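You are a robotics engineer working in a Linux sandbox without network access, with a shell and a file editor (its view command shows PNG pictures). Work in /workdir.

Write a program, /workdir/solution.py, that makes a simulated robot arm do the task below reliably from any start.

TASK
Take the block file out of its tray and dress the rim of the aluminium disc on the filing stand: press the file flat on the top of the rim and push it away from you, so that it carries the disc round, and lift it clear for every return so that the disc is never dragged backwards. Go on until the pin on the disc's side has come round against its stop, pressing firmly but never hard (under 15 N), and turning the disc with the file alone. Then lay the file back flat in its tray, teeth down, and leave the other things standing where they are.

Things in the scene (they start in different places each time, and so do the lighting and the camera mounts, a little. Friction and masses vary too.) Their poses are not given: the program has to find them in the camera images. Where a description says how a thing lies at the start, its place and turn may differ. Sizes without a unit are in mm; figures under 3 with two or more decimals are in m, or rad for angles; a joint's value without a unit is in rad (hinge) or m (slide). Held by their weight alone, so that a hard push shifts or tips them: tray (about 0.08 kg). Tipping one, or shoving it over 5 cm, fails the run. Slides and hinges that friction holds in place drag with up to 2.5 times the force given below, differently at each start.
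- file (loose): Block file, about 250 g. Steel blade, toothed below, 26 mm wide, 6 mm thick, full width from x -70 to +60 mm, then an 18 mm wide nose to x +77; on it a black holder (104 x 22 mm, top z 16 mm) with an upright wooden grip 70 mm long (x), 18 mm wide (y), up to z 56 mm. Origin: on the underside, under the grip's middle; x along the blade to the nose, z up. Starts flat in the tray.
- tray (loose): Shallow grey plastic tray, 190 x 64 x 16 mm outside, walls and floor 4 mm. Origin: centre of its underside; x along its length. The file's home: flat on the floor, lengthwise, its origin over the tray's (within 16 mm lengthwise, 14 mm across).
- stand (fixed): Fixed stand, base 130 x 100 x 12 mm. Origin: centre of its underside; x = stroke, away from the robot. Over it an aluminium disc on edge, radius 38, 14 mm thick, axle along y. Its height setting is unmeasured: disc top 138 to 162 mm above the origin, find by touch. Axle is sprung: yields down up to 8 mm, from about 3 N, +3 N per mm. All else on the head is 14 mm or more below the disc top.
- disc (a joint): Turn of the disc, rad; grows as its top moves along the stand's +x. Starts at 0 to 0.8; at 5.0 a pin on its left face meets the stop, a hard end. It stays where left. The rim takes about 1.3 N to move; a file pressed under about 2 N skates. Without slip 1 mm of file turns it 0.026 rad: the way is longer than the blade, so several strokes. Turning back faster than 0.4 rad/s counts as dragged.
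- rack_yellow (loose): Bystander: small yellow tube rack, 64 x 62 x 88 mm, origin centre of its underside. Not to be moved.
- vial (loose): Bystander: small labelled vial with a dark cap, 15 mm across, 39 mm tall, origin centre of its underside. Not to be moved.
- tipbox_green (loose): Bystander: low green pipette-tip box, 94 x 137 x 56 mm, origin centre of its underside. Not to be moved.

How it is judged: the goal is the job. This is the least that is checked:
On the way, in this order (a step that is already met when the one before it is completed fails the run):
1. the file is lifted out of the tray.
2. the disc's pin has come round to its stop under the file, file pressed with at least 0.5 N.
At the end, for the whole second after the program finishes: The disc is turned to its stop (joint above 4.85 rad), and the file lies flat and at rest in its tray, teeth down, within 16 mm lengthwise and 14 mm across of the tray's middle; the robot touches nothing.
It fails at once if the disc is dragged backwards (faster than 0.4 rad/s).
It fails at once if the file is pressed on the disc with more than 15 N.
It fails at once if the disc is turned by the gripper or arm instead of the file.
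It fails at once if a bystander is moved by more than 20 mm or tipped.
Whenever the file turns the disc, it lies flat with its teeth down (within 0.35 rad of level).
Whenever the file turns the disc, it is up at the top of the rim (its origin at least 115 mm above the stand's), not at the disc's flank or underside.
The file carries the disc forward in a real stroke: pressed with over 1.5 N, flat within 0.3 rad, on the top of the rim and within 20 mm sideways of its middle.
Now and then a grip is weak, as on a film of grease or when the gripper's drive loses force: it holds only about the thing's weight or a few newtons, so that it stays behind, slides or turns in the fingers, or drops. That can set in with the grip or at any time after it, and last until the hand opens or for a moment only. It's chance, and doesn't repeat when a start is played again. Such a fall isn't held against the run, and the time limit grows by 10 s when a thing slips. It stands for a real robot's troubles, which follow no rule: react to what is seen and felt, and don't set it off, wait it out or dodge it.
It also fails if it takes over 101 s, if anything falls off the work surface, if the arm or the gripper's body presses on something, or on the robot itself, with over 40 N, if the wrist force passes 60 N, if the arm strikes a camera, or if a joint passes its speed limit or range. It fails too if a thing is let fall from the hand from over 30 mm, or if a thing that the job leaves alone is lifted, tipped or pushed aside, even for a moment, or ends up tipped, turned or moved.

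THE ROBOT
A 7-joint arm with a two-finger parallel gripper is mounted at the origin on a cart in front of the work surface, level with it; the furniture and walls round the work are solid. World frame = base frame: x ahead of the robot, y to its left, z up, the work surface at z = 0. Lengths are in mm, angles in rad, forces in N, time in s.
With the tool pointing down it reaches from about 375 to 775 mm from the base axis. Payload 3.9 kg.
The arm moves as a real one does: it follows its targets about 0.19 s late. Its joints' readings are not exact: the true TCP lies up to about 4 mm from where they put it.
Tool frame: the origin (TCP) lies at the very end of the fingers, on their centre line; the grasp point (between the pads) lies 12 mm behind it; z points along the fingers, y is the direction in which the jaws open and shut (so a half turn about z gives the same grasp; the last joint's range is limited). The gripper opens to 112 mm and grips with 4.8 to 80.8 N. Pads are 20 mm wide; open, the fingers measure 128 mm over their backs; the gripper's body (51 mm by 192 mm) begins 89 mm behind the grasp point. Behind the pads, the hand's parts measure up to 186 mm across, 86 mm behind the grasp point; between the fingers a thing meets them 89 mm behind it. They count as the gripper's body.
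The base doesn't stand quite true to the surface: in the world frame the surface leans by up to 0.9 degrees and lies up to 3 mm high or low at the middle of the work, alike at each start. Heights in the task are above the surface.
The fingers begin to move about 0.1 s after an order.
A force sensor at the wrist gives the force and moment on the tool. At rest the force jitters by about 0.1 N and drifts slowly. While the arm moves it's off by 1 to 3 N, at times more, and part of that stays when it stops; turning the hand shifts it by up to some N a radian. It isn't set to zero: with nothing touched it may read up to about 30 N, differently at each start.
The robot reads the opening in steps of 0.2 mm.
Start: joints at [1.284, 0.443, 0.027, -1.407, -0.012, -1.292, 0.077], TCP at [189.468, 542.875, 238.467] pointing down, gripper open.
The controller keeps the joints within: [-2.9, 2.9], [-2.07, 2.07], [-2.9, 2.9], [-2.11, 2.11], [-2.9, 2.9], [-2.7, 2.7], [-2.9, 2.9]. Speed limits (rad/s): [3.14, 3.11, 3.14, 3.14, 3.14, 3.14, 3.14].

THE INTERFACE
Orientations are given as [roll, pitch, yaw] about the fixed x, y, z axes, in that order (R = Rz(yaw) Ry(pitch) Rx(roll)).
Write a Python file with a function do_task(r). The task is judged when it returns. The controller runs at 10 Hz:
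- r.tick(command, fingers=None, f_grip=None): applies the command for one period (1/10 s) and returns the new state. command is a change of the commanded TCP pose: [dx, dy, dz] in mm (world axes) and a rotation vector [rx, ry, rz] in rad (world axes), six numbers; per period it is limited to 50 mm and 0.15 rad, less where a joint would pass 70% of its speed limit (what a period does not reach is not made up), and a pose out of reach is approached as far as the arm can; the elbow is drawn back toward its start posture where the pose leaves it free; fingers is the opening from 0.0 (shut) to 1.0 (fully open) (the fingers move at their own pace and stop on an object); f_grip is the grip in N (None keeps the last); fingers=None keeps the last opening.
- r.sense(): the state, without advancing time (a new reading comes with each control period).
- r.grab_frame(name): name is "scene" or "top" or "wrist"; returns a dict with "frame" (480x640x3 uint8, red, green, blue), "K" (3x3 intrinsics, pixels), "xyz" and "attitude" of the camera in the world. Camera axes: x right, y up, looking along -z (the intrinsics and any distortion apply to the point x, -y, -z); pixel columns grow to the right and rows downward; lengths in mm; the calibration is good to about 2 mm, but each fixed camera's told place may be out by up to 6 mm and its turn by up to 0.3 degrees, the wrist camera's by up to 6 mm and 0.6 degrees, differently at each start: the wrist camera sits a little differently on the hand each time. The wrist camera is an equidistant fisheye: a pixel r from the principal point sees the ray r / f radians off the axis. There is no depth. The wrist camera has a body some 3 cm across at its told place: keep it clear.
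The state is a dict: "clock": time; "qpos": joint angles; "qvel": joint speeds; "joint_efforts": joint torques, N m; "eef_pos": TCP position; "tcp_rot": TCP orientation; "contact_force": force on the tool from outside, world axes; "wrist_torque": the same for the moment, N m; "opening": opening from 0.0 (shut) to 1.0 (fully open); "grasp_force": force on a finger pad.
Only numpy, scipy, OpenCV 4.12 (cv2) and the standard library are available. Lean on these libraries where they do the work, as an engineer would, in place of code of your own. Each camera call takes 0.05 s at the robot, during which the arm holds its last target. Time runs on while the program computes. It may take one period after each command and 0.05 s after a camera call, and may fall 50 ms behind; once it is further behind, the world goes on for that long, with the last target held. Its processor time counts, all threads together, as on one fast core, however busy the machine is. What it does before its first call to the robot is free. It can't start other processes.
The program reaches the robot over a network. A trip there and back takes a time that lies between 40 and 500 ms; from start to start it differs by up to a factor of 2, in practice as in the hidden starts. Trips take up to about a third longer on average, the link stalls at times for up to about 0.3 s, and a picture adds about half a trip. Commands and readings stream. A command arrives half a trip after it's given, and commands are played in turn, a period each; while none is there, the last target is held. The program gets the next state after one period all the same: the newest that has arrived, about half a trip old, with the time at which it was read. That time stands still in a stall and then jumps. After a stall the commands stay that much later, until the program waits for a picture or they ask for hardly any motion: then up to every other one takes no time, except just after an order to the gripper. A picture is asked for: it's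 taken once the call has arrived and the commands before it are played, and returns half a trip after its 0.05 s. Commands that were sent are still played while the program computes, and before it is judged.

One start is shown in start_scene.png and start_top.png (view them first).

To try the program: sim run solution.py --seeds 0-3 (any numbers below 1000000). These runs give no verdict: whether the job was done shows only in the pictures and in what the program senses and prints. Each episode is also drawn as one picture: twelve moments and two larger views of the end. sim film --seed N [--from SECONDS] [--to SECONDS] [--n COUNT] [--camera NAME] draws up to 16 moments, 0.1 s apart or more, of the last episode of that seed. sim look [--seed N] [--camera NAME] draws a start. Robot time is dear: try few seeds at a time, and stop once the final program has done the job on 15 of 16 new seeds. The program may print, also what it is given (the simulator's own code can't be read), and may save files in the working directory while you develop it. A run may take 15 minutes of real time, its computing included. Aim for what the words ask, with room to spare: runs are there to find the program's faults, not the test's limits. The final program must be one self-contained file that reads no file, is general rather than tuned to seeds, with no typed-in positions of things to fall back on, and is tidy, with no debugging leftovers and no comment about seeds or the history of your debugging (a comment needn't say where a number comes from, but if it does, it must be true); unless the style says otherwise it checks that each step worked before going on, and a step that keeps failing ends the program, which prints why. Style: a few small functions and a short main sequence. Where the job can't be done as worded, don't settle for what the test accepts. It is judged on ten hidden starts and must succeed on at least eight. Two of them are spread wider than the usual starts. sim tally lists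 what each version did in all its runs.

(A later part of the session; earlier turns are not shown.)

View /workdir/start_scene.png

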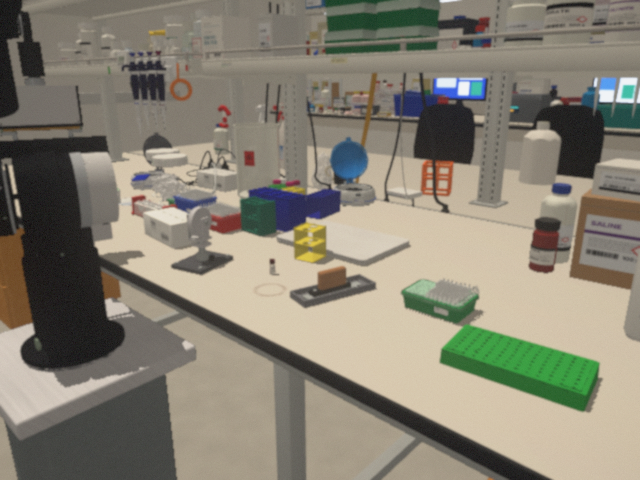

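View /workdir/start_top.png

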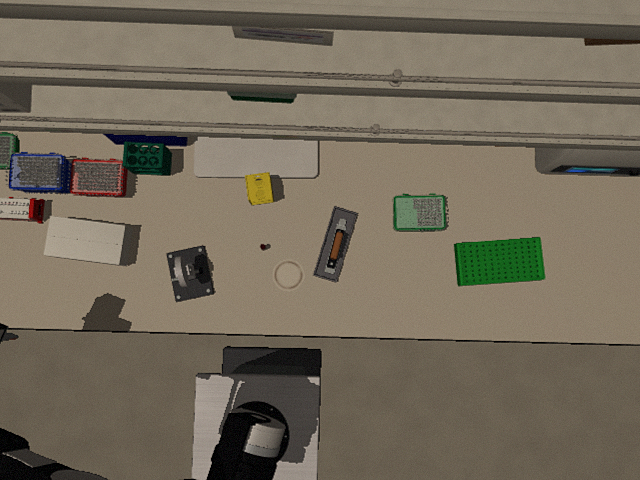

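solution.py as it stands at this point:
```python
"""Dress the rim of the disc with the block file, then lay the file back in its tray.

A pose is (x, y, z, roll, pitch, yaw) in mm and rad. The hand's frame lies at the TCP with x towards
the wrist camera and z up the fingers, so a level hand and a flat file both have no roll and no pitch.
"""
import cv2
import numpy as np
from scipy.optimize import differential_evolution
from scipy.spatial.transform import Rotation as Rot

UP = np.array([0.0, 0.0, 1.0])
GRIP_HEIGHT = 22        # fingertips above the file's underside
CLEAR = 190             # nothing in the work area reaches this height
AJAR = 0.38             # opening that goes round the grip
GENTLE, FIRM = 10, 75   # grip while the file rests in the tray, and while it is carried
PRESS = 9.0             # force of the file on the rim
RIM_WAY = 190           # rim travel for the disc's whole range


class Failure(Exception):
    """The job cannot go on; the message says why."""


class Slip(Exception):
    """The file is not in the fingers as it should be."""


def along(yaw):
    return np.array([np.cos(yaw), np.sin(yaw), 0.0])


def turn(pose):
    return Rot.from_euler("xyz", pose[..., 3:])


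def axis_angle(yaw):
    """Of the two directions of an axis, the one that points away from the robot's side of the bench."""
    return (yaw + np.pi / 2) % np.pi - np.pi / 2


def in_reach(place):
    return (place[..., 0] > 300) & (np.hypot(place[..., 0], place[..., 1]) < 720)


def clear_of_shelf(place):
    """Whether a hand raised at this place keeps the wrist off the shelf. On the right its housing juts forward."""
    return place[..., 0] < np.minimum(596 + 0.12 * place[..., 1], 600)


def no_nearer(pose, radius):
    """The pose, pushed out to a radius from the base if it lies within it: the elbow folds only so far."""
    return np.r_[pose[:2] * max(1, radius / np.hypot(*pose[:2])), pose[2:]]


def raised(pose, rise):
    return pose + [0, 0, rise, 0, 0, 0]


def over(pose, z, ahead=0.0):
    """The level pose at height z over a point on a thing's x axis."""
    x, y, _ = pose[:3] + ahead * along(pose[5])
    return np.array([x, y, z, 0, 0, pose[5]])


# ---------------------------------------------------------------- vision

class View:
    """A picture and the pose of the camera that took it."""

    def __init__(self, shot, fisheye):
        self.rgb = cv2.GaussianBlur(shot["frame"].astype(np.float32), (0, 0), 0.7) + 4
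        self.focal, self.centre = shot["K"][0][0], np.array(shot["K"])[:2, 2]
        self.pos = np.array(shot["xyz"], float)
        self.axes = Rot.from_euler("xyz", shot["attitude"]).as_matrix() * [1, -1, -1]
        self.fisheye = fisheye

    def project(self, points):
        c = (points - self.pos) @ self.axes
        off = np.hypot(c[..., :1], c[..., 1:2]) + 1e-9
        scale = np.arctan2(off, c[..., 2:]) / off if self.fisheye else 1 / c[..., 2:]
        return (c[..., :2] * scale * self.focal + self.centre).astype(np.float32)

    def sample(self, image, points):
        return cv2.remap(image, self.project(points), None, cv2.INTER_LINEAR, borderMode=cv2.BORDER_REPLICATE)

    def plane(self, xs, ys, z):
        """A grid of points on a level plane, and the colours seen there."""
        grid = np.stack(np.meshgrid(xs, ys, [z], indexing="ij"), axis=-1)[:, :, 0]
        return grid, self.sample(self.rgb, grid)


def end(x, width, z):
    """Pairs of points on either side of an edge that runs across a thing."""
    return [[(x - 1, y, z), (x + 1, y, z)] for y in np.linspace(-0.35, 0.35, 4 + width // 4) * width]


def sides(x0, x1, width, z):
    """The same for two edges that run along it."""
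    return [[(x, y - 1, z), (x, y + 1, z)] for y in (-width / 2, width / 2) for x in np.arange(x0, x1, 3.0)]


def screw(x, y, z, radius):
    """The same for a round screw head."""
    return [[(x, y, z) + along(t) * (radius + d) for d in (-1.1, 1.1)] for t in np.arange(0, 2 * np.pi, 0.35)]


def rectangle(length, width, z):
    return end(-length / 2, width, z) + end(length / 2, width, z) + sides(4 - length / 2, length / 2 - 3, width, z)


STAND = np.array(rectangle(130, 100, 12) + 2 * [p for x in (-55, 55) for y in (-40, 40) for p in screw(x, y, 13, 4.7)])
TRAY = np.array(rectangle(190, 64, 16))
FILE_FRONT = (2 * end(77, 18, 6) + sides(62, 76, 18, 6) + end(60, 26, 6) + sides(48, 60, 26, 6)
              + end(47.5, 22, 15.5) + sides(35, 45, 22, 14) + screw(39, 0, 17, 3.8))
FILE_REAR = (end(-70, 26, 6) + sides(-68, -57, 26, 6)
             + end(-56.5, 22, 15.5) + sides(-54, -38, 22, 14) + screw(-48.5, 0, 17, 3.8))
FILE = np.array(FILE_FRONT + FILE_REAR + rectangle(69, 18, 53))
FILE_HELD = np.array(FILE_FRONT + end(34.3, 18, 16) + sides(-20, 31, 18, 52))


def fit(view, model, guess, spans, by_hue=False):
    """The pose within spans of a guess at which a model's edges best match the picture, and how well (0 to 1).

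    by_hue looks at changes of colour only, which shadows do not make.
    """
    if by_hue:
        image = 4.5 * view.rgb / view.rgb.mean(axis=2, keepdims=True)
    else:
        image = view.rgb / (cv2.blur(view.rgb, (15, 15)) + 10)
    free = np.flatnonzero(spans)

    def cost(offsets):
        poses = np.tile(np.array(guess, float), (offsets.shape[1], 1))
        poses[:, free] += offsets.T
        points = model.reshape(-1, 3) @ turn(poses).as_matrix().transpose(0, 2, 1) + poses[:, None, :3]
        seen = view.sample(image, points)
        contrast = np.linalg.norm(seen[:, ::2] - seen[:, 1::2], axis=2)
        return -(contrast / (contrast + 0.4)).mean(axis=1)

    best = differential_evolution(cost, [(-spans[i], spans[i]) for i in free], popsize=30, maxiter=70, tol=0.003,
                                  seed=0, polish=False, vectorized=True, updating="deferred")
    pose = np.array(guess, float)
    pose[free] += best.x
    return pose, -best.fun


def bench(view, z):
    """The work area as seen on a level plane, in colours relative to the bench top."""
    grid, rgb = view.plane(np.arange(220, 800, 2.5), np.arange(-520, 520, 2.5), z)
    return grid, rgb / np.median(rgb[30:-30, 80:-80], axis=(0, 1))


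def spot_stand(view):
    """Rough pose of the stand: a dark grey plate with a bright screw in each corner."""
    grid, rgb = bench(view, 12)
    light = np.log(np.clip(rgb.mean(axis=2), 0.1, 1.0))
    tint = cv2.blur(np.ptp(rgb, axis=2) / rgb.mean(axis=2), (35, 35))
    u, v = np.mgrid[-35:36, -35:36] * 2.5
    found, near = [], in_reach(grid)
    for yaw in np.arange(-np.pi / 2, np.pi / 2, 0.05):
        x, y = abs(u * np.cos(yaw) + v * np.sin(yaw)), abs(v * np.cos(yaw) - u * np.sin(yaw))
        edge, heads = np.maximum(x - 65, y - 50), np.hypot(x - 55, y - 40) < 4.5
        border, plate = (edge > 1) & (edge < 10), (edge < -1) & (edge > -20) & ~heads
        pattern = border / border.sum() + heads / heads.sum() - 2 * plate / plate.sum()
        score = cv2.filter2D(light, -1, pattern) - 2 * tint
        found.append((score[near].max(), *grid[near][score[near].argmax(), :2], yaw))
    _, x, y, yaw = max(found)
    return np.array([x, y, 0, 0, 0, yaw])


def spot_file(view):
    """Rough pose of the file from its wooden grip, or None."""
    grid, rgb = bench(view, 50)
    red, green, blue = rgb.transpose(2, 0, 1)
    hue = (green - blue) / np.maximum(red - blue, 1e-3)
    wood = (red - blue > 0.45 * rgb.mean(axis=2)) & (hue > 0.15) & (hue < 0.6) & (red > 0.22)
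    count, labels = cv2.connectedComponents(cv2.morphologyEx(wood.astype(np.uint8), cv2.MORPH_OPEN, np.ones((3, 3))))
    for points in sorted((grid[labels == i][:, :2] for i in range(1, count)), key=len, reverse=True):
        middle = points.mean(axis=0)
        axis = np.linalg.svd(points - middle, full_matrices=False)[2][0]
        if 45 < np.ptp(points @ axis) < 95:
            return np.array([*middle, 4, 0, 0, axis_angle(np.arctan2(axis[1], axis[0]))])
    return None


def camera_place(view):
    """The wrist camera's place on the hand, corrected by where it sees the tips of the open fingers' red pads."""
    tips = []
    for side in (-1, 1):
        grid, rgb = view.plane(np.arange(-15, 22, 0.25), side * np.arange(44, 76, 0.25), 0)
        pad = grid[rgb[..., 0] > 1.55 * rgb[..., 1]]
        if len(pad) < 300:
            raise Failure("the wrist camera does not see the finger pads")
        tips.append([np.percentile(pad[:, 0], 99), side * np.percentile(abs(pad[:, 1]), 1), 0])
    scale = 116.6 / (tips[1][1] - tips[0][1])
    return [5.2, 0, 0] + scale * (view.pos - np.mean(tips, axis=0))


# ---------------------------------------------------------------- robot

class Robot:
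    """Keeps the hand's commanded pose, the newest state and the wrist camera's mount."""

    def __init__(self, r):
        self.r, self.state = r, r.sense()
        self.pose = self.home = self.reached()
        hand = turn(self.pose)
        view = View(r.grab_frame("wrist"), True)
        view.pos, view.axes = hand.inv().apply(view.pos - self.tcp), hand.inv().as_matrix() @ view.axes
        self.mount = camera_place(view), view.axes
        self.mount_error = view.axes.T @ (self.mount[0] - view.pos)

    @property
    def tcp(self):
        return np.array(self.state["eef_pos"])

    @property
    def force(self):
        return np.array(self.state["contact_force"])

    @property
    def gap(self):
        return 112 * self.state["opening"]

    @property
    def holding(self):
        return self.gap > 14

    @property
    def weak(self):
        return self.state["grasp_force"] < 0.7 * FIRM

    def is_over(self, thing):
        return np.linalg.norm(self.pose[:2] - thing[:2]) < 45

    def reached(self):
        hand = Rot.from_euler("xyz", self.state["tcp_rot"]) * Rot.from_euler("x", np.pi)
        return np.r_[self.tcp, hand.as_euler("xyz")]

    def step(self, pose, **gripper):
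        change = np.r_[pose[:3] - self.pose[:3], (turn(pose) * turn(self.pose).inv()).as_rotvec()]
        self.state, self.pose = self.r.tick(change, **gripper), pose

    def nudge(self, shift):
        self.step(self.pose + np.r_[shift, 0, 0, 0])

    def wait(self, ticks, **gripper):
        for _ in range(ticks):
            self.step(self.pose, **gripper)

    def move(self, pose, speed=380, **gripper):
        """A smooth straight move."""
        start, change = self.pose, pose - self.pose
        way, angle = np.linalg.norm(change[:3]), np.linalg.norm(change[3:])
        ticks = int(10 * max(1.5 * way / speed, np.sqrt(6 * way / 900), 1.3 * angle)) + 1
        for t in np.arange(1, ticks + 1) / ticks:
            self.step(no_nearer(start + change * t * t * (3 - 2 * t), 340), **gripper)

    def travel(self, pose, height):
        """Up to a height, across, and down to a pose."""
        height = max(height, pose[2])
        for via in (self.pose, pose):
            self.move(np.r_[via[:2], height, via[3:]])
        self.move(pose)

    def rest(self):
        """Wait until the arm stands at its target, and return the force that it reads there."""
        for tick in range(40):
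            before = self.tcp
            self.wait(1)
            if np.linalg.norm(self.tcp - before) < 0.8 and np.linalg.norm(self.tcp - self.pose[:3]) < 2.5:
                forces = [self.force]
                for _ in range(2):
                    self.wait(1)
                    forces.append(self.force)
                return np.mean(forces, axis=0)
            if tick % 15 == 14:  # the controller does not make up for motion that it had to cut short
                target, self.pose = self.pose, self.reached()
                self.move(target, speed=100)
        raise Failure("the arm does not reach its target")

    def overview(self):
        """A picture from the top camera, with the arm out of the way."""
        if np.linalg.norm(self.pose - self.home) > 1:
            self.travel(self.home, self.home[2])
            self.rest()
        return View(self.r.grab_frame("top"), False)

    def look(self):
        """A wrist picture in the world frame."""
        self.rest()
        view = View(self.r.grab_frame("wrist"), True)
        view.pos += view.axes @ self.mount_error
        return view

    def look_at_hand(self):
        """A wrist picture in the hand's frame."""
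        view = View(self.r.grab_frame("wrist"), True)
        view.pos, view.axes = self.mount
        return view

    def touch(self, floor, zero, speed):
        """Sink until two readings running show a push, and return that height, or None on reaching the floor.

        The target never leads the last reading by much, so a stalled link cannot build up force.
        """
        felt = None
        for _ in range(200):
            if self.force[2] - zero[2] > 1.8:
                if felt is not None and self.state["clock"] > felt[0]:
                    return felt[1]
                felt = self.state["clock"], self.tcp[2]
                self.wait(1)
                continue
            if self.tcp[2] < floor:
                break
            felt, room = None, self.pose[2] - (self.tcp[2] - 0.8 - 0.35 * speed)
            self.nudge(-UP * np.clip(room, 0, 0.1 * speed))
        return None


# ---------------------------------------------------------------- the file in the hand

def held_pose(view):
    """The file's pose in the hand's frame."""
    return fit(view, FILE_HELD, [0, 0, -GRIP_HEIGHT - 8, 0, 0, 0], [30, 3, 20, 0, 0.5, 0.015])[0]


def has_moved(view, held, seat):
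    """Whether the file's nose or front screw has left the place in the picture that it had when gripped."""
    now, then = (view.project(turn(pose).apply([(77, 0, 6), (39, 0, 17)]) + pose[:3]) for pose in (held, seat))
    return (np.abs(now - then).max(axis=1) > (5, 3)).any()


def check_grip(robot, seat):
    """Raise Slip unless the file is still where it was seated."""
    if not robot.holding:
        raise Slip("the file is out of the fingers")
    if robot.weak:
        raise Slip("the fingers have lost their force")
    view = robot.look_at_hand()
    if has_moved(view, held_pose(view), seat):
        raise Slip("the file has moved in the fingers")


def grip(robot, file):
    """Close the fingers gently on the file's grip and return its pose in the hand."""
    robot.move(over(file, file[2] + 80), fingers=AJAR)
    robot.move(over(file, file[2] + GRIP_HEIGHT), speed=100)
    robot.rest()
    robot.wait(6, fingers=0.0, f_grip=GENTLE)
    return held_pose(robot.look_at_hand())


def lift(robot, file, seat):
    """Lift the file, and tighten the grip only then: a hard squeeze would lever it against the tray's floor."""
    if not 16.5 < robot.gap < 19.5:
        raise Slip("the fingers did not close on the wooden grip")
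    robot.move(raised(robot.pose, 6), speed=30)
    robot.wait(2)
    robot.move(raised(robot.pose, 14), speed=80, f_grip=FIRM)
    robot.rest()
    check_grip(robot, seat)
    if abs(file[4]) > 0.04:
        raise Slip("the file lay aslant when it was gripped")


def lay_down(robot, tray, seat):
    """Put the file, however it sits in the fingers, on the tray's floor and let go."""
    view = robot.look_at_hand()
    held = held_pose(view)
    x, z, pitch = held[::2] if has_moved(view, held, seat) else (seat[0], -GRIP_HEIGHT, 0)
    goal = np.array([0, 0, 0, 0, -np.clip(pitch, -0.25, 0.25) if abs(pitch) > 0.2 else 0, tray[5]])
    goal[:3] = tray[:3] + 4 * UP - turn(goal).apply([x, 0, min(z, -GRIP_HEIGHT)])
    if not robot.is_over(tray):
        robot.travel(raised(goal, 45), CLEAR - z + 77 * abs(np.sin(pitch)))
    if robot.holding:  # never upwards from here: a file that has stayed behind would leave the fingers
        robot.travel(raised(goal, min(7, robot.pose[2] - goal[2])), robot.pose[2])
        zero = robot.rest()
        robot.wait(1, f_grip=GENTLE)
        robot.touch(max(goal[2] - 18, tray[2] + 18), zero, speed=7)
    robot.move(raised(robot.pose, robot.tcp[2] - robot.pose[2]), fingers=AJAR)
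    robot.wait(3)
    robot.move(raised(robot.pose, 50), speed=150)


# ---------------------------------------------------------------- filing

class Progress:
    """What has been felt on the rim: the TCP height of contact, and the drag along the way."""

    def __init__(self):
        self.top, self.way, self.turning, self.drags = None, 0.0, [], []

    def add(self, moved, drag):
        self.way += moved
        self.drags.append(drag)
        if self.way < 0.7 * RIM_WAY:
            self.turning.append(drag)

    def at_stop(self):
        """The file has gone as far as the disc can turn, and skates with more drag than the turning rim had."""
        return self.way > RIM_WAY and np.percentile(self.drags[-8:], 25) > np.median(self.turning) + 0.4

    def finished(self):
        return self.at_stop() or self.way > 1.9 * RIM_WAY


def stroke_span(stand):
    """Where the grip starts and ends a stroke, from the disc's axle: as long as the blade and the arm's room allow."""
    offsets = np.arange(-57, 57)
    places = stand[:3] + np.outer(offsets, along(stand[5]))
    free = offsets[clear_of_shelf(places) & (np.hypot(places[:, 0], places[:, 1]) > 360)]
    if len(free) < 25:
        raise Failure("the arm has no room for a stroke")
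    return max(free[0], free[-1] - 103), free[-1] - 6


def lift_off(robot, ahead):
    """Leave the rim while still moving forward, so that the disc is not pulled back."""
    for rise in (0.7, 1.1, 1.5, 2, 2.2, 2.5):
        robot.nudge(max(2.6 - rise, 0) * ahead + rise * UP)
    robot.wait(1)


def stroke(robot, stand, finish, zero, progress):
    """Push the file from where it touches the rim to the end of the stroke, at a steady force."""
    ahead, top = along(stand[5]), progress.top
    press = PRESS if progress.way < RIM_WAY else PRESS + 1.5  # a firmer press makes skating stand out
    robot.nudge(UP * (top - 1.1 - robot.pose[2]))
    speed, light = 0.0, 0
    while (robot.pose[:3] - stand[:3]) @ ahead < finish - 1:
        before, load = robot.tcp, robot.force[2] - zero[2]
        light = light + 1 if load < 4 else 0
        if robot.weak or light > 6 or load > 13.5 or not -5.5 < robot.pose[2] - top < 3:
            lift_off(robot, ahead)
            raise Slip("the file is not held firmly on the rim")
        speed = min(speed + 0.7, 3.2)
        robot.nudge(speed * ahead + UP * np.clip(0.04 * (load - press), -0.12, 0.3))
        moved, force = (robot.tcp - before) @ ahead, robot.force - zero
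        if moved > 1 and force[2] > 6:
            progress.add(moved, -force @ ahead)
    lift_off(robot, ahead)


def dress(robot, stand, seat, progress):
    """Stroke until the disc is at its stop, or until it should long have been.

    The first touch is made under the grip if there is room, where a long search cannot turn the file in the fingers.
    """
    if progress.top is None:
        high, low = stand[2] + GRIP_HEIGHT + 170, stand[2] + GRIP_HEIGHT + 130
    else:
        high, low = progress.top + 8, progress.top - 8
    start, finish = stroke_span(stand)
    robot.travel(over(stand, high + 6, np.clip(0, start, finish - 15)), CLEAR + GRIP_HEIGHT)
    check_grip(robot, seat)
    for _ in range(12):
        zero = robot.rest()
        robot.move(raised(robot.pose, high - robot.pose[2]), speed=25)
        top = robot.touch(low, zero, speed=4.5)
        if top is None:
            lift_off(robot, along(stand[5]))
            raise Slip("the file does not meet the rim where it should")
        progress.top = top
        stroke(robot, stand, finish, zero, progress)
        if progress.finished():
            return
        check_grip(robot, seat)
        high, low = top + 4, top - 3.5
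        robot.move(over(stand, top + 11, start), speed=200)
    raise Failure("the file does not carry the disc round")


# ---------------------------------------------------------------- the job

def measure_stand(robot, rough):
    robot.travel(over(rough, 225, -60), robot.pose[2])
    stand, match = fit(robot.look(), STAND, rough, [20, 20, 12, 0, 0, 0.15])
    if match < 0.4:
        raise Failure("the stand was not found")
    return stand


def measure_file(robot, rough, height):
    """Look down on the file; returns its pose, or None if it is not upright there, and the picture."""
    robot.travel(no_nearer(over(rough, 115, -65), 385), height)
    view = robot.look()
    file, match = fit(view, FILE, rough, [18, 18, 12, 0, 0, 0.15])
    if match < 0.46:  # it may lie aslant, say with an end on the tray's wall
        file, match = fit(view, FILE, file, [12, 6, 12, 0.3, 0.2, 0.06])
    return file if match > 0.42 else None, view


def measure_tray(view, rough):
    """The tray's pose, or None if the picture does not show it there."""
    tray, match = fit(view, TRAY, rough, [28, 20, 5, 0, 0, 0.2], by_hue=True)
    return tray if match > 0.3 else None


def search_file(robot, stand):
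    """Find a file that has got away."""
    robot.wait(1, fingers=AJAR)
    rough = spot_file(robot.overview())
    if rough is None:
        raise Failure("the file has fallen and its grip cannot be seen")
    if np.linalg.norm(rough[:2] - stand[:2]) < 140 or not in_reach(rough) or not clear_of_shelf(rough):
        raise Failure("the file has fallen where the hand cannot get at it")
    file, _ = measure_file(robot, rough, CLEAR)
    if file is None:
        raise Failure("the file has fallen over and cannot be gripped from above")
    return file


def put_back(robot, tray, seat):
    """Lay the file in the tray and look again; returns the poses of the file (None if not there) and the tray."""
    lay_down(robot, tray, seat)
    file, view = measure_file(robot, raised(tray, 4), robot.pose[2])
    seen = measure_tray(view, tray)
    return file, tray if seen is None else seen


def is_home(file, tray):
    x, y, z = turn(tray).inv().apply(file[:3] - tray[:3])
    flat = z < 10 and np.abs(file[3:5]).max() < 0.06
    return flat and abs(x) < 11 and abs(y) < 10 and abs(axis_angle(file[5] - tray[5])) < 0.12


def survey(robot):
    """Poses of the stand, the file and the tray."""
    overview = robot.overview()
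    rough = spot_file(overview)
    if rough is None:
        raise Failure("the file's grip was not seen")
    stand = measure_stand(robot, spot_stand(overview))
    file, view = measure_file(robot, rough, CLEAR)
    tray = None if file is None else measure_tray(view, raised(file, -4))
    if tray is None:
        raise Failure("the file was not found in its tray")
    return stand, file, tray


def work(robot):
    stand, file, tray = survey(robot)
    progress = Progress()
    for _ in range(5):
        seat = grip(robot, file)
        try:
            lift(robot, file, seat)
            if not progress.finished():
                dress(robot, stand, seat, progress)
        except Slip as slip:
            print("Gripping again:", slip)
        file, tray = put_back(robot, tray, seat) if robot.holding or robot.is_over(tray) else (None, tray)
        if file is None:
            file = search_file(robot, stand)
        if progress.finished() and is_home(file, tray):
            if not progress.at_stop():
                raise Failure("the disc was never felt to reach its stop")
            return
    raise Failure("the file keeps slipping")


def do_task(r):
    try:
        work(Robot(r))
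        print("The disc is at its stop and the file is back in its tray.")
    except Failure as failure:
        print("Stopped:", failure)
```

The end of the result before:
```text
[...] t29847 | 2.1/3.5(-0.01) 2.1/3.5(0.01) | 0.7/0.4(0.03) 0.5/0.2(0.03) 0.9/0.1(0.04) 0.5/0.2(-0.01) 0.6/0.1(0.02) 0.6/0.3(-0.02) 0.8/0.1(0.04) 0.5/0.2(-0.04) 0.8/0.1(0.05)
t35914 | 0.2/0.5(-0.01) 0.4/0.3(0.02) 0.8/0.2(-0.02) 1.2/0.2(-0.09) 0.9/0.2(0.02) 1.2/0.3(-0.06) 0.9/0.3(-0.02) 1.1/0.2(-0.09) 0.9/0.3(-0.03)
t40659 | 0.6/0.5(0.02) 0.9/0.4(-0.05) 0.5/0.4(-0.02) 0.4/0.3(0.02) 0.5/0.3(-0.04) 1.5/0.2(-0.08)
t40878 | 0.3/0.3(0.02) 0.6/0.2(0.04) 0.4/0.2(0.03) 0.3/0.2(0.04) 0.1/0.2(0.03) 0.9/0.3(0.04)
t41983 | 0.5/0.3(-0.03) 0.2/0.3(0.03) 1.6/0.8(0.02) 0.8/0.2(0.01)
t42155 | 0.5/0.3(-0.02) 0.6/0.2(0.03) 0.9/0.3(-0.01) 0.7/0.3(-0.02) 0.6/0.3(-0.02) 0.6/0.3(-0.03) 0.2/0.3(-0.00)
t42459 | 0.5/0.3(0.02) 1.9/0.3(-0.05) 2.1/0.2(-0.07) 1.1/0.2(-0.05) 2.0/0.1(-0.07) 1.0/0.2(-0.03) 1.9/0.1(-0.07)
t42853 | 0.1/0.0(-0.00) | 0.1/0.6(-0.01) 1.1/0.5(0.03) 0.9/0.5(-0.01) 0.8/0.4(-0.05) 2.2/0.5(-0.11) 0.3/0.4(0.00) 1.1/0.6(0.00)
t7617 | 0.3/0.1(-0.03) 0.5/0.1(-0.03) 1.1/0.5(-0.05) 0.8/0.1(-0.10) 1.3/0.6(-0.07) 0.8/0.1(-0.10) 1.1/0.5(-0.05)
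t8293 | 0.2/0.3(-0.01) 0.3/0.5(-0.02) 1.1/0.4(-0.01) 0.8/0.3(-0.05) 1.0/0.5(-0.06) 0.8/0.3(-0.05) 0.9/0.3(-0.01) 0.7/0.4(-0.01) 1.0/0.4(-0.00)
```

```bash
cd /workdir; cat > e8.py <<'E'
exec(open('ed.py').read())
rep('''        file, match = fit(view, FILE, file, [12, 6, 12, 0.3, 0.2, 0.06])
    return file if match > 0.42 else None, view''','''        aslant, better = fit(view, FILE, file, [12, 6, 12, 0.3, 0.2, 0.06])
        if better > match + 0.06:
            file, match = aslant, better
    return file if match > 0.4 else None, view''')
save()
E
python3 e8.py; md5sum solution.py; cat solution.py harness.py > dev.py; sim run dev.py --seeds 300-307 | grep -v -e drawn -e printed
```

```text
257eef757f6e4488ba8f39271aa4397c  solution.py
seed 300: stopped at 0.42 s: the program stopped with an error, or used up its computing time (0.42 s)
  peaks (forces smoothed over 0.04 s; joint_speed as a share of its limit): {'wrist_N': 0.02, 'joint_speed': 0.0}
    Traceback (most recent call last):
      File "/workdir/dev.py", line 589, in do_task
        L=t.log; A=lambda k:np.array([l[k] for l in L]); P=A('eef_pos');F=A('contact_force');T=A('clock');yaw=A('tcp_rot')[:,2];d=np.c_[np.cos(yaw),np.sin(yaw),0*yaw]
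                                                                                                              ~~~~~~~~~~~~^^^^^
    IndexError: too many indices for array: array is 1-dimensional, but 2 were indexed
    Stopped: the file's grip was not seen
    key 14827 t 0.3667
seed 301: ran (56.57 s, 1.88 s of it while the program computed)
  peaks (forces smoothed over 0.04 s; joint_speed as a share of its limit): {'wrist_N': 17.1, 'joint_speed': 0.24}
    The disc is at its stop and the file is back in its tray.
    key 18619 t 55.225
    SUM peak press 10.7, most backward speed in contact -0.4 mm/s
    END {'mS': 0.47, 'mF': 0.43, 'mT': 0.45, 'mH': 0.35, 'px': 2.1, 'way,turning,skating': [201.6, 2.6, 6.2], 'file_in_tray': [-0.3, 1.3, 3.8]}
seed 302: ran (54.87 s, 1.94 s of it while the program computed)
  peaks (forces smoothed over 0.04 s; joint_speed as a share of its limit): {'wrist_N': 15.37, 'joint_speed': 0.23}
    The disc is at its stop and the file is back in its tray.
    key 30279 t 53.5167
    SUM peak press 10.2, most backward speed in contact -0.4 mm/s
    END {'mS': 0.57, 'mF': 0.5, 'mT': 0.4, 'mH': 0.49, 'px': 0.5, 'way,turning,skating': [197.3, 3.4, 4.0], 'file_in_tray': [1.1, -0.2, 5.0]}
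seed 303: ran (60.44 s, 2.06 s of it while the program computed)
  peaks (forces smoothed over 0.04 s; joint_speed as a share of its limit): {'wrist_N': 17.03, 'joint_speed': 0.2}
    The disc is at its stop and the file is back in its tray.
    key 29725 t 59.025
    SUM peak press 10.7, most backward speed in contact -0.2 mm/s
    END {'mS': 0.65, 'mF': 0.57, 'mT': 0.53, 'mH': 0.53, 'px': 1.6, 'way,turning,skating': [201.4, 3.6, 5.6], 'file_in_tray': [0.6, -0.0, 3.5]}
seed 304: ran (93.03 s, 3.46 s of it while the program computed)
  peaks (forces smoothed over 0.04 s; joint_speed as a share of its limit): {'wrist_N': 15.35, 'joint_speed': 0.19}
    Gripping again: the file is not held firmly on the rim
    Gripping again: the fingers have lost their force
    The disc is at its stop and the file is back in its tray.
    key 10720 t 91.6417
    SUM peak press 10.6, most backward speed in contact -0.4 mm/s
    END {'mS': 0.63, 'mF': 0.55, 'mT': 0.52, 'mH': 0.48, 'px': 13.4, 'way,turning,skating': [211.6, 3.3, 4.8], 'file_in_tray': [0.4, 0.2, 3.6]}
seed 305: stopped at 0.20 s: the program stopped with an error, or used up its computing time (0.2 s)
  peaks (forces smoothed over 0.04 s; joint_speed as a share of its limit): {'wrist_N': 0.02, 'joint_speed': 0.0}
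    Traceback (most recent call last):
      File "/workdir/dev.py", line 587, in do_task
        top=[f for f in t.shots if f['name']=='top'][0]; key=int(abs(top['xyz'][0]*1000))%100000
            ~~~~~~~~~~~~~~~~~~~~~~~~~~~~~~~~~~~~~~~~^^^
    IndexError: list index out of range
    Stopped: the wrist camera does not see the finger pads
seed 306: ran (62.17 s, 2.76 s of it while the program computed)
  peaks (forces smoothed over 0.04 s; joint_speed as a share of its limit): {'wrist_N': 16.2, 'joint_speed': 0.19}
    Gripping again: the file has moved in the fingers
    The disc is at its stop and the file is back in its tray.
    key 32297 t 60.7667
    SUM peak press 9.9, most backward speed in contact -0.5 mm/s
    END {'mS': 0.65, 'mF': 0.6, 'mT': 0.47, 'mH': 0.55, 'px': 3.2, 'way,turning,skating': [209.4, 3.5, 5.7], 'file_in_tray': [1.2, -0.3, 4.1]}
seed 307: ran (54.13 s, 1.88 s of it while the program computed)
  peaks (forces smoothed over 0.04 s; joint_speed as a share of its limit): {'wrist_N': 16.39, 'joint_speed': 0.35}
    The disc is at its stop and the file is back in its tray.
    key 39396 t 52.7833
    SUM peak press 10.3, most backward speed in contact -0.4 mm/s
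    END {'mS': 0.65, 'mF': 0.61, 'mT': 0.52, 'mH': 0.56, 'px': 1.0, 'way,turning,skating': [200.7, 3.3, 5.8], 'file_in_tray': [1.0, 0.7, 4.3]}
8 run
```

```bash
cd /workdir; cat > probe.py <<'E'
import pickle
def do_task(r):
    out={'s':r.sense()}
    for n in ('wrist','top'): out[n]=r.grab_frame(n)
    k=int(out['top']['xyz'][0]*1000)%100000; print('key',k)
    pickle.dump(out,open('/workdir/d/p%d.pkl'%k,'wb'))
E
sim run probe.py --seeds 300,301,305 | grep key > k.txt; cat k.txt; sim run probe.py --seeds 400-459 | tail -1; python3 - <<'E'
import pickle,cv2,numpy as np
O=[]
for l in open('k.txt'):
    p=pickle.load(open('d/p%s.pkl'%l.split()[1],'rb'));O.append(np.hstack([p['top']['frame'],p['wrist']['frame']]))
F,L=pickle.load(open('d/t18619.pkl','rb'))
O=np.hstack([np.vstack(O),np.vstack([F[i]['frame'] for i in (2,3,6)])])
cv2.imwrite('a.png',O[...,::-1])
E
```

View /workdir/a.png

```text
    key 14827
    key 18619
    key 17079
60 run
```

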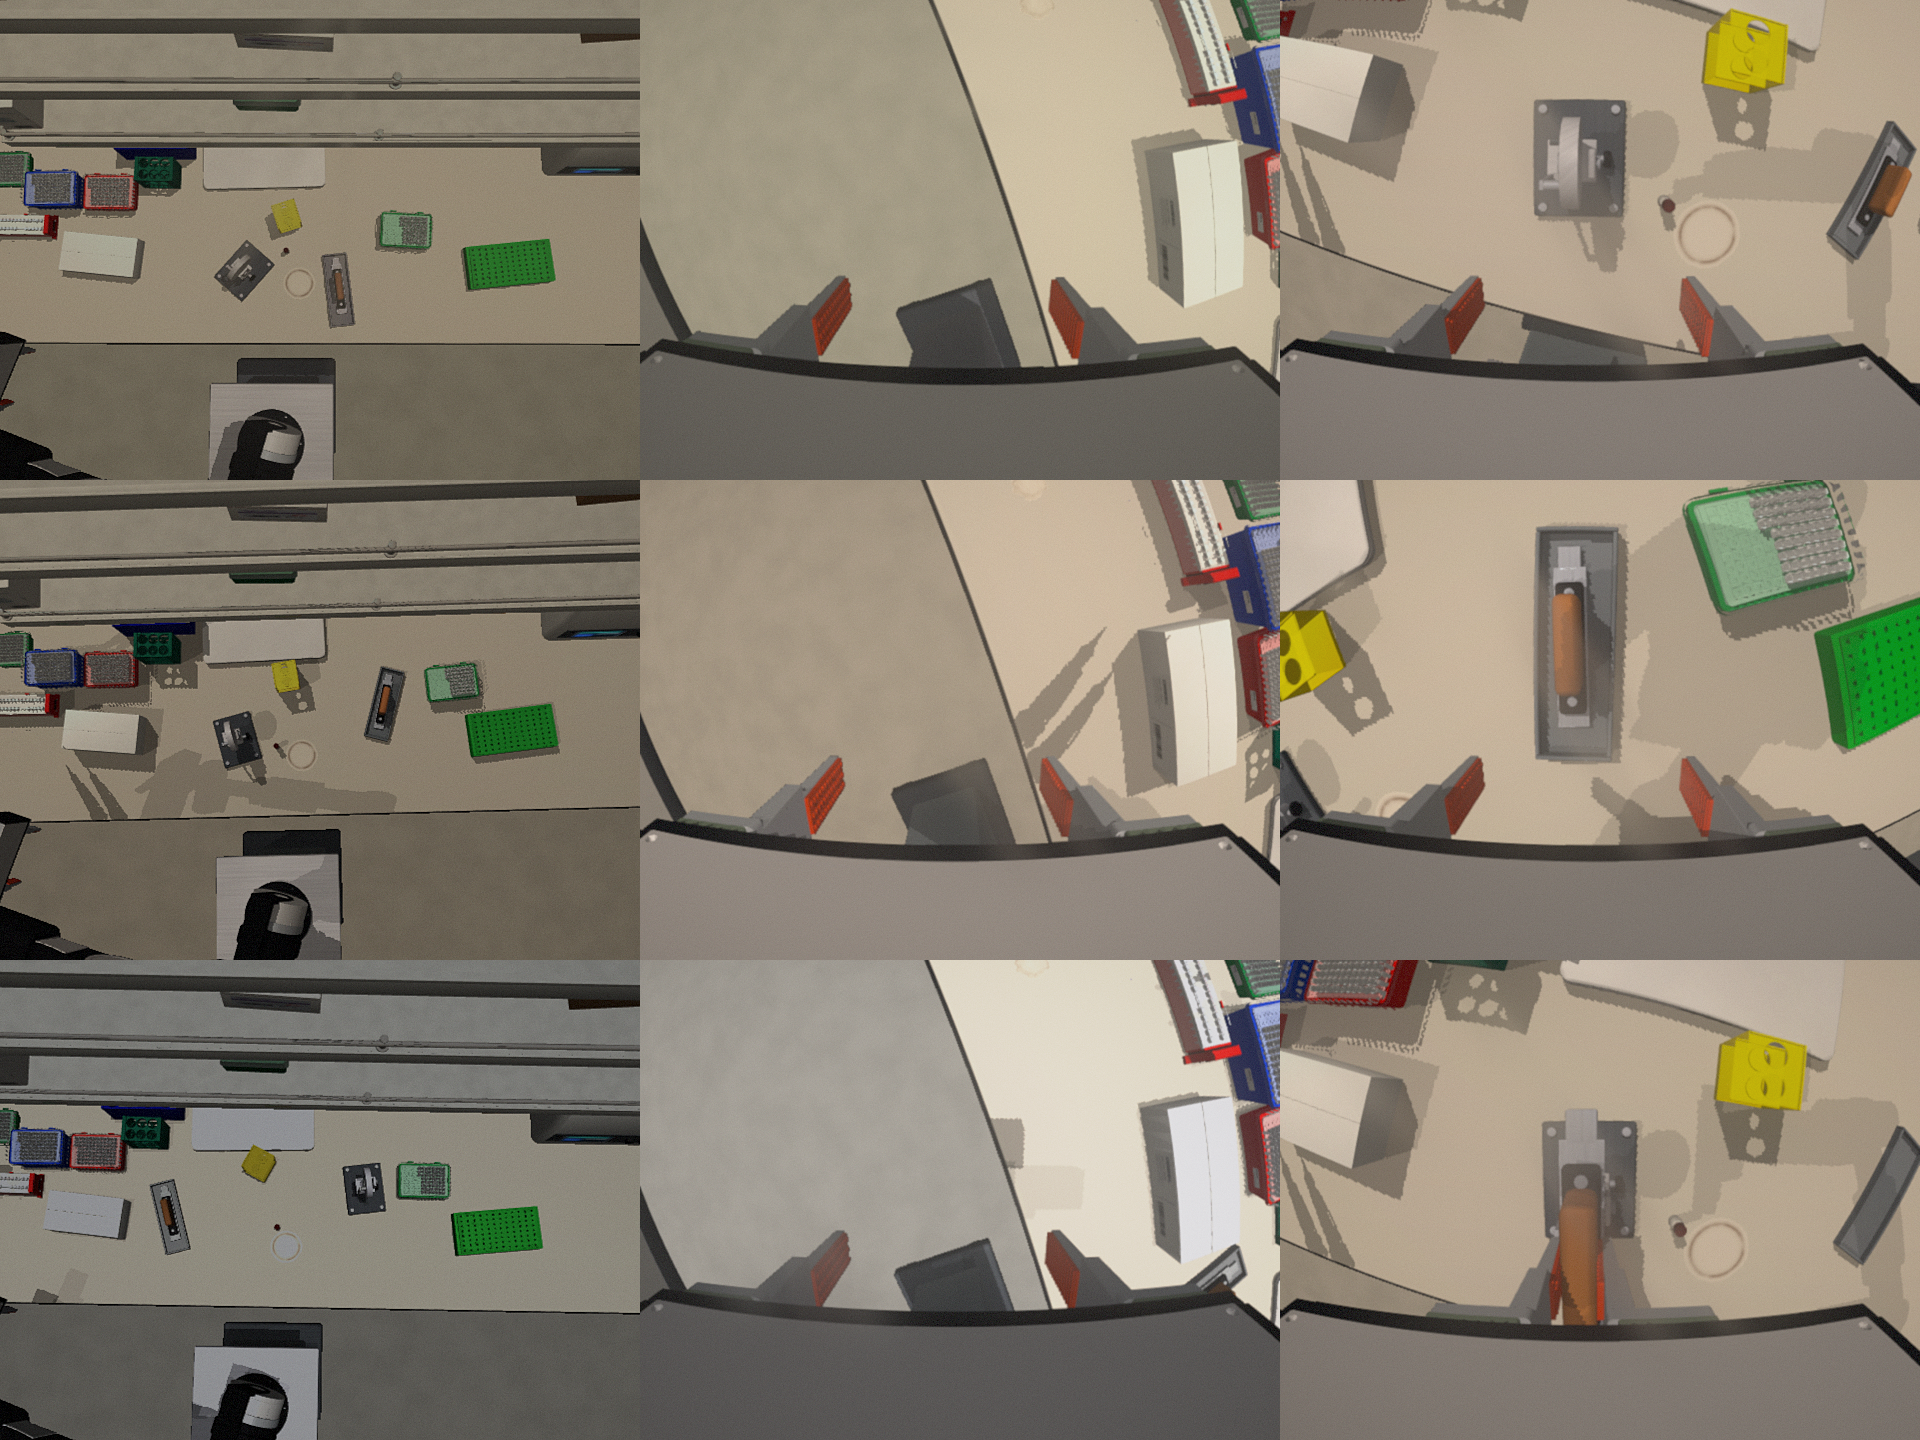

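```bash
cd /workdir; cp solution.py old.py; cat > e9.py <<'E'
exec(open('ed.py').read())
between("def spot_stand(","def camera_place(",'''def best_place(grid, image, pattern, penalty=0):
    """The level pose within reach at which a pattern(x, y) of weights scores highest on an image, and that score."""
    u, v = np.mgrid[-35:36, -35:36] * 2.5
    found, near = [], in_reach(grid)
    for yaw in np.arange(-np.pi / 2, np.pi / 2, 0.05):
        weights = pattern(abs(u * np.cos(yaw) + v * np.sin(yaw)), abs(v * np.cos(yaw) - u * np.sin(yaw)))
        scores = (cv2.filter2D(image, -1, weights) - penalty)[near]
        found.append((scores.max(), *grid[near][scores.argmax(), :2], yaw))
    score, x, y, yaw = max(found)
    return np.array([x, y, 0, 0, 0, yaw]), score


def spot_stand(view):
    """Rough pose of the stand: a dark, untinted plate with a bright screw in each corner."""
    def pattern(x, y):
        edge, heads = np.maximum(x - 65, y - 50), np.hypot(x - 55, y - 40) < 4.5
        border, plate = (edge > 1) & (edge < 10), (edge < -1) & (edge > -20) & ~heads
        return border / border.sum() + heads / heads.sum() - 2 * plate / plate.sum()

    grid, rgb = bench(view, 12)
    tint = cv2.blur(np.ptp(rgb, axis=2) / rgb.mean(axis=2), (35, 35))
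    return best_place(grid, np.log(np.clip(rgb.mean(axis=2), 0.1, 1.0)), pattern, 2 * tint)[0]


def spot_file(view):
    """Rough pose of the file from its grip, an orange bar, or None."""
    def pattern(x, y):
        edge = np.maximum(x - 35, y - 9)
        bar, border = edge < 0, (edge > 2) & (edge < 12)
        return bar / bar.sum() - border / border.sum()

    grid, rgb = bench(view, 50)
    red, green, blue = rgb.transpose(2, 0, 1)
    orange = np.clip(np.minimum(red - green, 1.5 * (green - blue)) / rgb.mean(axis=2), 0, 0.4)
    file, score = best_place(grid, orange, pattern)
    return raised(file, 4) if score > 0.06 else None


''')
between("        pad = grid[rgb","        tips.append",'''        red = np.log(rgb[..., 0] / rgb[..., 1])
        behind, reddest = np.percentile(red, [40, 95])
        if reddest - behind < 0.08:
            raise Failure("the wrist camera does not see the finger pads")
        pad = grid[cv2.medianBlur(red, 5) > behind + 0.4 * (reddest - behind)]
''')
between("    def cost(offsets):","    best = diff",'''    def contrast(offsets):
        poses = np.tile(np.array(guess, float), (offsets.shape[1], 1))
        poses[:, free] += offsets.T
        points = model.reshape(-1, 3) @ turn(poses).as_matrix().transpose(0, 2, 1) + poses[:, None, :3]
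        seen = view.sample(image, points)
        return np.linalg.norm(seen[:, ::2] - seen[:, 1::2], axis=2)

    def cost(offsets):
        edges = contrast(offsets)
        return -(edges / (edges + strong)).mean(axis=1)

    anywhere = np.random.default_rng(0).uniform(-1, 1, (len(free), 100)) * np.take(spans, free)[:, None]
    strong = np.percentile(contrast(anywhere), 85)
''')
rep("    by_hue looks at","    Edges count against the contrast nearby, so a hazy lens matters little.\n    by_hue looks at")
rep("4.5 * view.rgb / view","view.rgb / view")
save()
E
python3 e9.py; cat > v17.py <<'E'
import glob,pickle,old
from multiprocessing import Pool
src=open('solution.py').read().replace("    return np.array([x, y, 0, 0, 0, yaw]), score","    SC.append(score);return np.array([x, y, 0, 0, 0, yaw]), score");SC=[];exec(src)
np.set_printoptions(suppress=True,precision=2,linewidth=200);cv2.setNumThreads(1)
def haze(f,a,uv,r=70):
    g=np.dstack(np.meshgrid(np.arange(640),np.arange(480)));w=a*np.exp(-((g-uv)**2).sum(2)/2/r**2)[...,None]
    return dict(f,frame=(f['frame']*(1-w)+w*np.median(f['frame'][150:330],axis=(0,1))).astype(np.uint8))
def one(fn):
    p=pickle.load(open(fn,'rb'))
    def err(M,w):
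        class R:
            def sense(s): return p['s']
            def grab_frame(s,n): return w
        try: return M(R()).mount_error
        except Exception: return np.full(3,np.nan)
    SC.clear();v=View(p['top'],False);S,F=spot_stand(v),spot_file(v)
    S2=spot_stand(View(haze(p['top'],.4,v.project(S[:3])),False));F2=spot_file(View(haze(p['top'],.4,v.project(F[:3])),False))
    im=p['top']['frame'][...,::-1].copy()
    for q,z in((S,12),(F,50)):
        a,b=v.project(np.array([over(q,z)[:3],over(q,z,80)[:3]])).round().astype(int);cv2.arrowedLine(im,tuple(a),tuple(b),(0,0,255),1)
    e=err(Robot,p['wrist'])
    return np.r_[S[[0,1,5]],F[[0,1,5]],SC,np.abs(S2-S).max(),99 if F2 is None else np.abs(F2-F).max(),e,e-err(old.Robot,p['wrist']),err(Robot,haze(p['wrist'],.4,(200,300)))-e],cv2.resize(im[140:340,130:420],None,fx=.8,fy=.8,interpolation=cv2.INTER_AREA)
if __name__=='__main__':
    R=Pool(4).map(one,sorted(glob.glob('d/p*.pkl')));A=np.array([r[0] for r in R]);O=[r[1] for r in R];O+=[0*O[0]]*(-len(O)%8)
    print(len(A));print('Sx Sy Syaw Fx Fy Fyaw scS scF scSh scFh dS dF e3 e-old3 haze3')
    for f in (np.nanmin,np.nanmax,np.nanmean,np.nanstd):print(f(A,0))
    print(A[(A[:,10]>5)|(A[:,11]>5)|(np.abs(A[:,12:15]).max(1)>7.5)|np.isnan(A).any(1)])
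    print('r stand',np.sort(np.hypot(A[:,0],A[:,1]))[:4],'r file',np.sort(np.hypot(A[:,3],A[:,4]))[:4],'dist',np.sort(np.hypot(A[:,0]-A[:,3],A[:,1]-A[:,4]))[:4])
    print(sorted(np.diff(stroke_span(np.r_[a[:2],0,0,0,a[2]]))[0].item() for a in A)[:20])
    cv2.imwrite('a.png',np.vstack([np.hstack(O[i:i+8]) for i in range(0,len(O),8)]))
E
OMP_NUM_THREADS=1 OPENBLAS_NUM_THREADS=1 python3 v17.py
```

View /workdir/a.png

```text
95
Sx Sy Syaw Fx Fy Fyaw scS scF scSh scFh dS dF e3 e-old3 haze3
[ 372.5  -290.     -0.82  365.   -297.5    -0.37    0.7     0.17    0.36    0.08    0.      0.     -5.74   -5.47   -8.37   -0.16   -0.36   -2.4    -0.12   -0.06   -0.47]
[572.5  262.5    0.68 545.   265.     0.33   1.56   0.39   0.74   0.2  730.     2.5    5.54   5.58   3.34   0.33   4.62   0.91   0.     0.22   0.06]
[472.92   4.66   0.01 463.16 -11.71  -0.01   1.04   0.34   0.53   0.16  39.84   0.84   0.16   0.9   -2.12   0.03   0.09  -0.22  -0.05   0.05  -0.21]
[ 54.5  188.74   0.32  46.38 179.6    0.18   0.18   0.05   0.08   0.03 143.41   1.18   2.48   2.48   2.5    0.09   0.55   0.63   0.05   0.07   0.22]
[[ 525.    217.5    -0.02  520.   -210.     -0.07    0.83    0.37    0.4     0.17    7.5     2.5    -3.16    1.98   -3.12   -0.     -0.25   -0.07   -0.08    0.09   -0.29]
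 [ 447.5   -57.5     0.38  442.5   127.5    -0.02    1.14    0.38    0.66    0.15  567.5     0.     -0.82    0.99   -8.37    0.03    0.16   -0.88    0.      0.      0.  ]
 [ 567.5  -265.      0.13  490.    240.      0.28    1.13    0.38    0.58    0.16    0.      2.5    -1.83    2.18   -4.85     nan     nan     nan    0.      0.12    0.03]
 [ 380.   -207.5    -0.17  512.5    70.     -0.17    1.06    0.38    0.58    0.19  522.5     2.5     0.58   -1.62   -2.33    0.      0.      0.     -0.11    0.07   -0.42]
 [ 420.   -197.5    -0.12  455.    152.5    -0.07    1.03    0.37    0.53    0.17  502.5     2.5    -1.54    5.58   -4.85    0.11   -0.21    0.4    -0.11    0.09   -0.43]
 [ 420.    257.5     0.13  475.   -120.     -0.22    0.7     0.37    0.42    0.15  360.      0.     -2.13    0.68    0.44   -0.     -0.17   -0.04   -0.11    0.08   -0.41]
 [ 522.5  -220.      0.03  462.5   132.5     0.13    0.82    0.37    0.47    0.16  532.5     0.      0.15    2.16   -0.02    0.07    0.91   -1.46   -0.11    0.08   -0.41]
 [ 567.5  -212.5     0.08  430.     82.5    -0.22    1.14    0.37    0.62    0.17  730.      0.05    2.34    1.94   -3.57   -0.06    0.36   -1.23    0.      0.12    0.03]
 [ 482.5  -152.5     0.58  527.5   207.5     0.23    1.15    0.3     0.7     0.13  557.5     0.      2.96   -1.52   -1.87   -0.     -0.07   -0.02   -0.1     0.07   -0.41]]
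r stand [423.12 423.81 426.57 427.12] r file [416.29 421.17 422.74 423.23] dist [185.07 197.64 200.02 201.32]
[47, 47, 54, 60, 62, 63, 65, 88, 94, 97, 97, 97, 97, 97, 97, 97, 97, 97, 97, 97]
```

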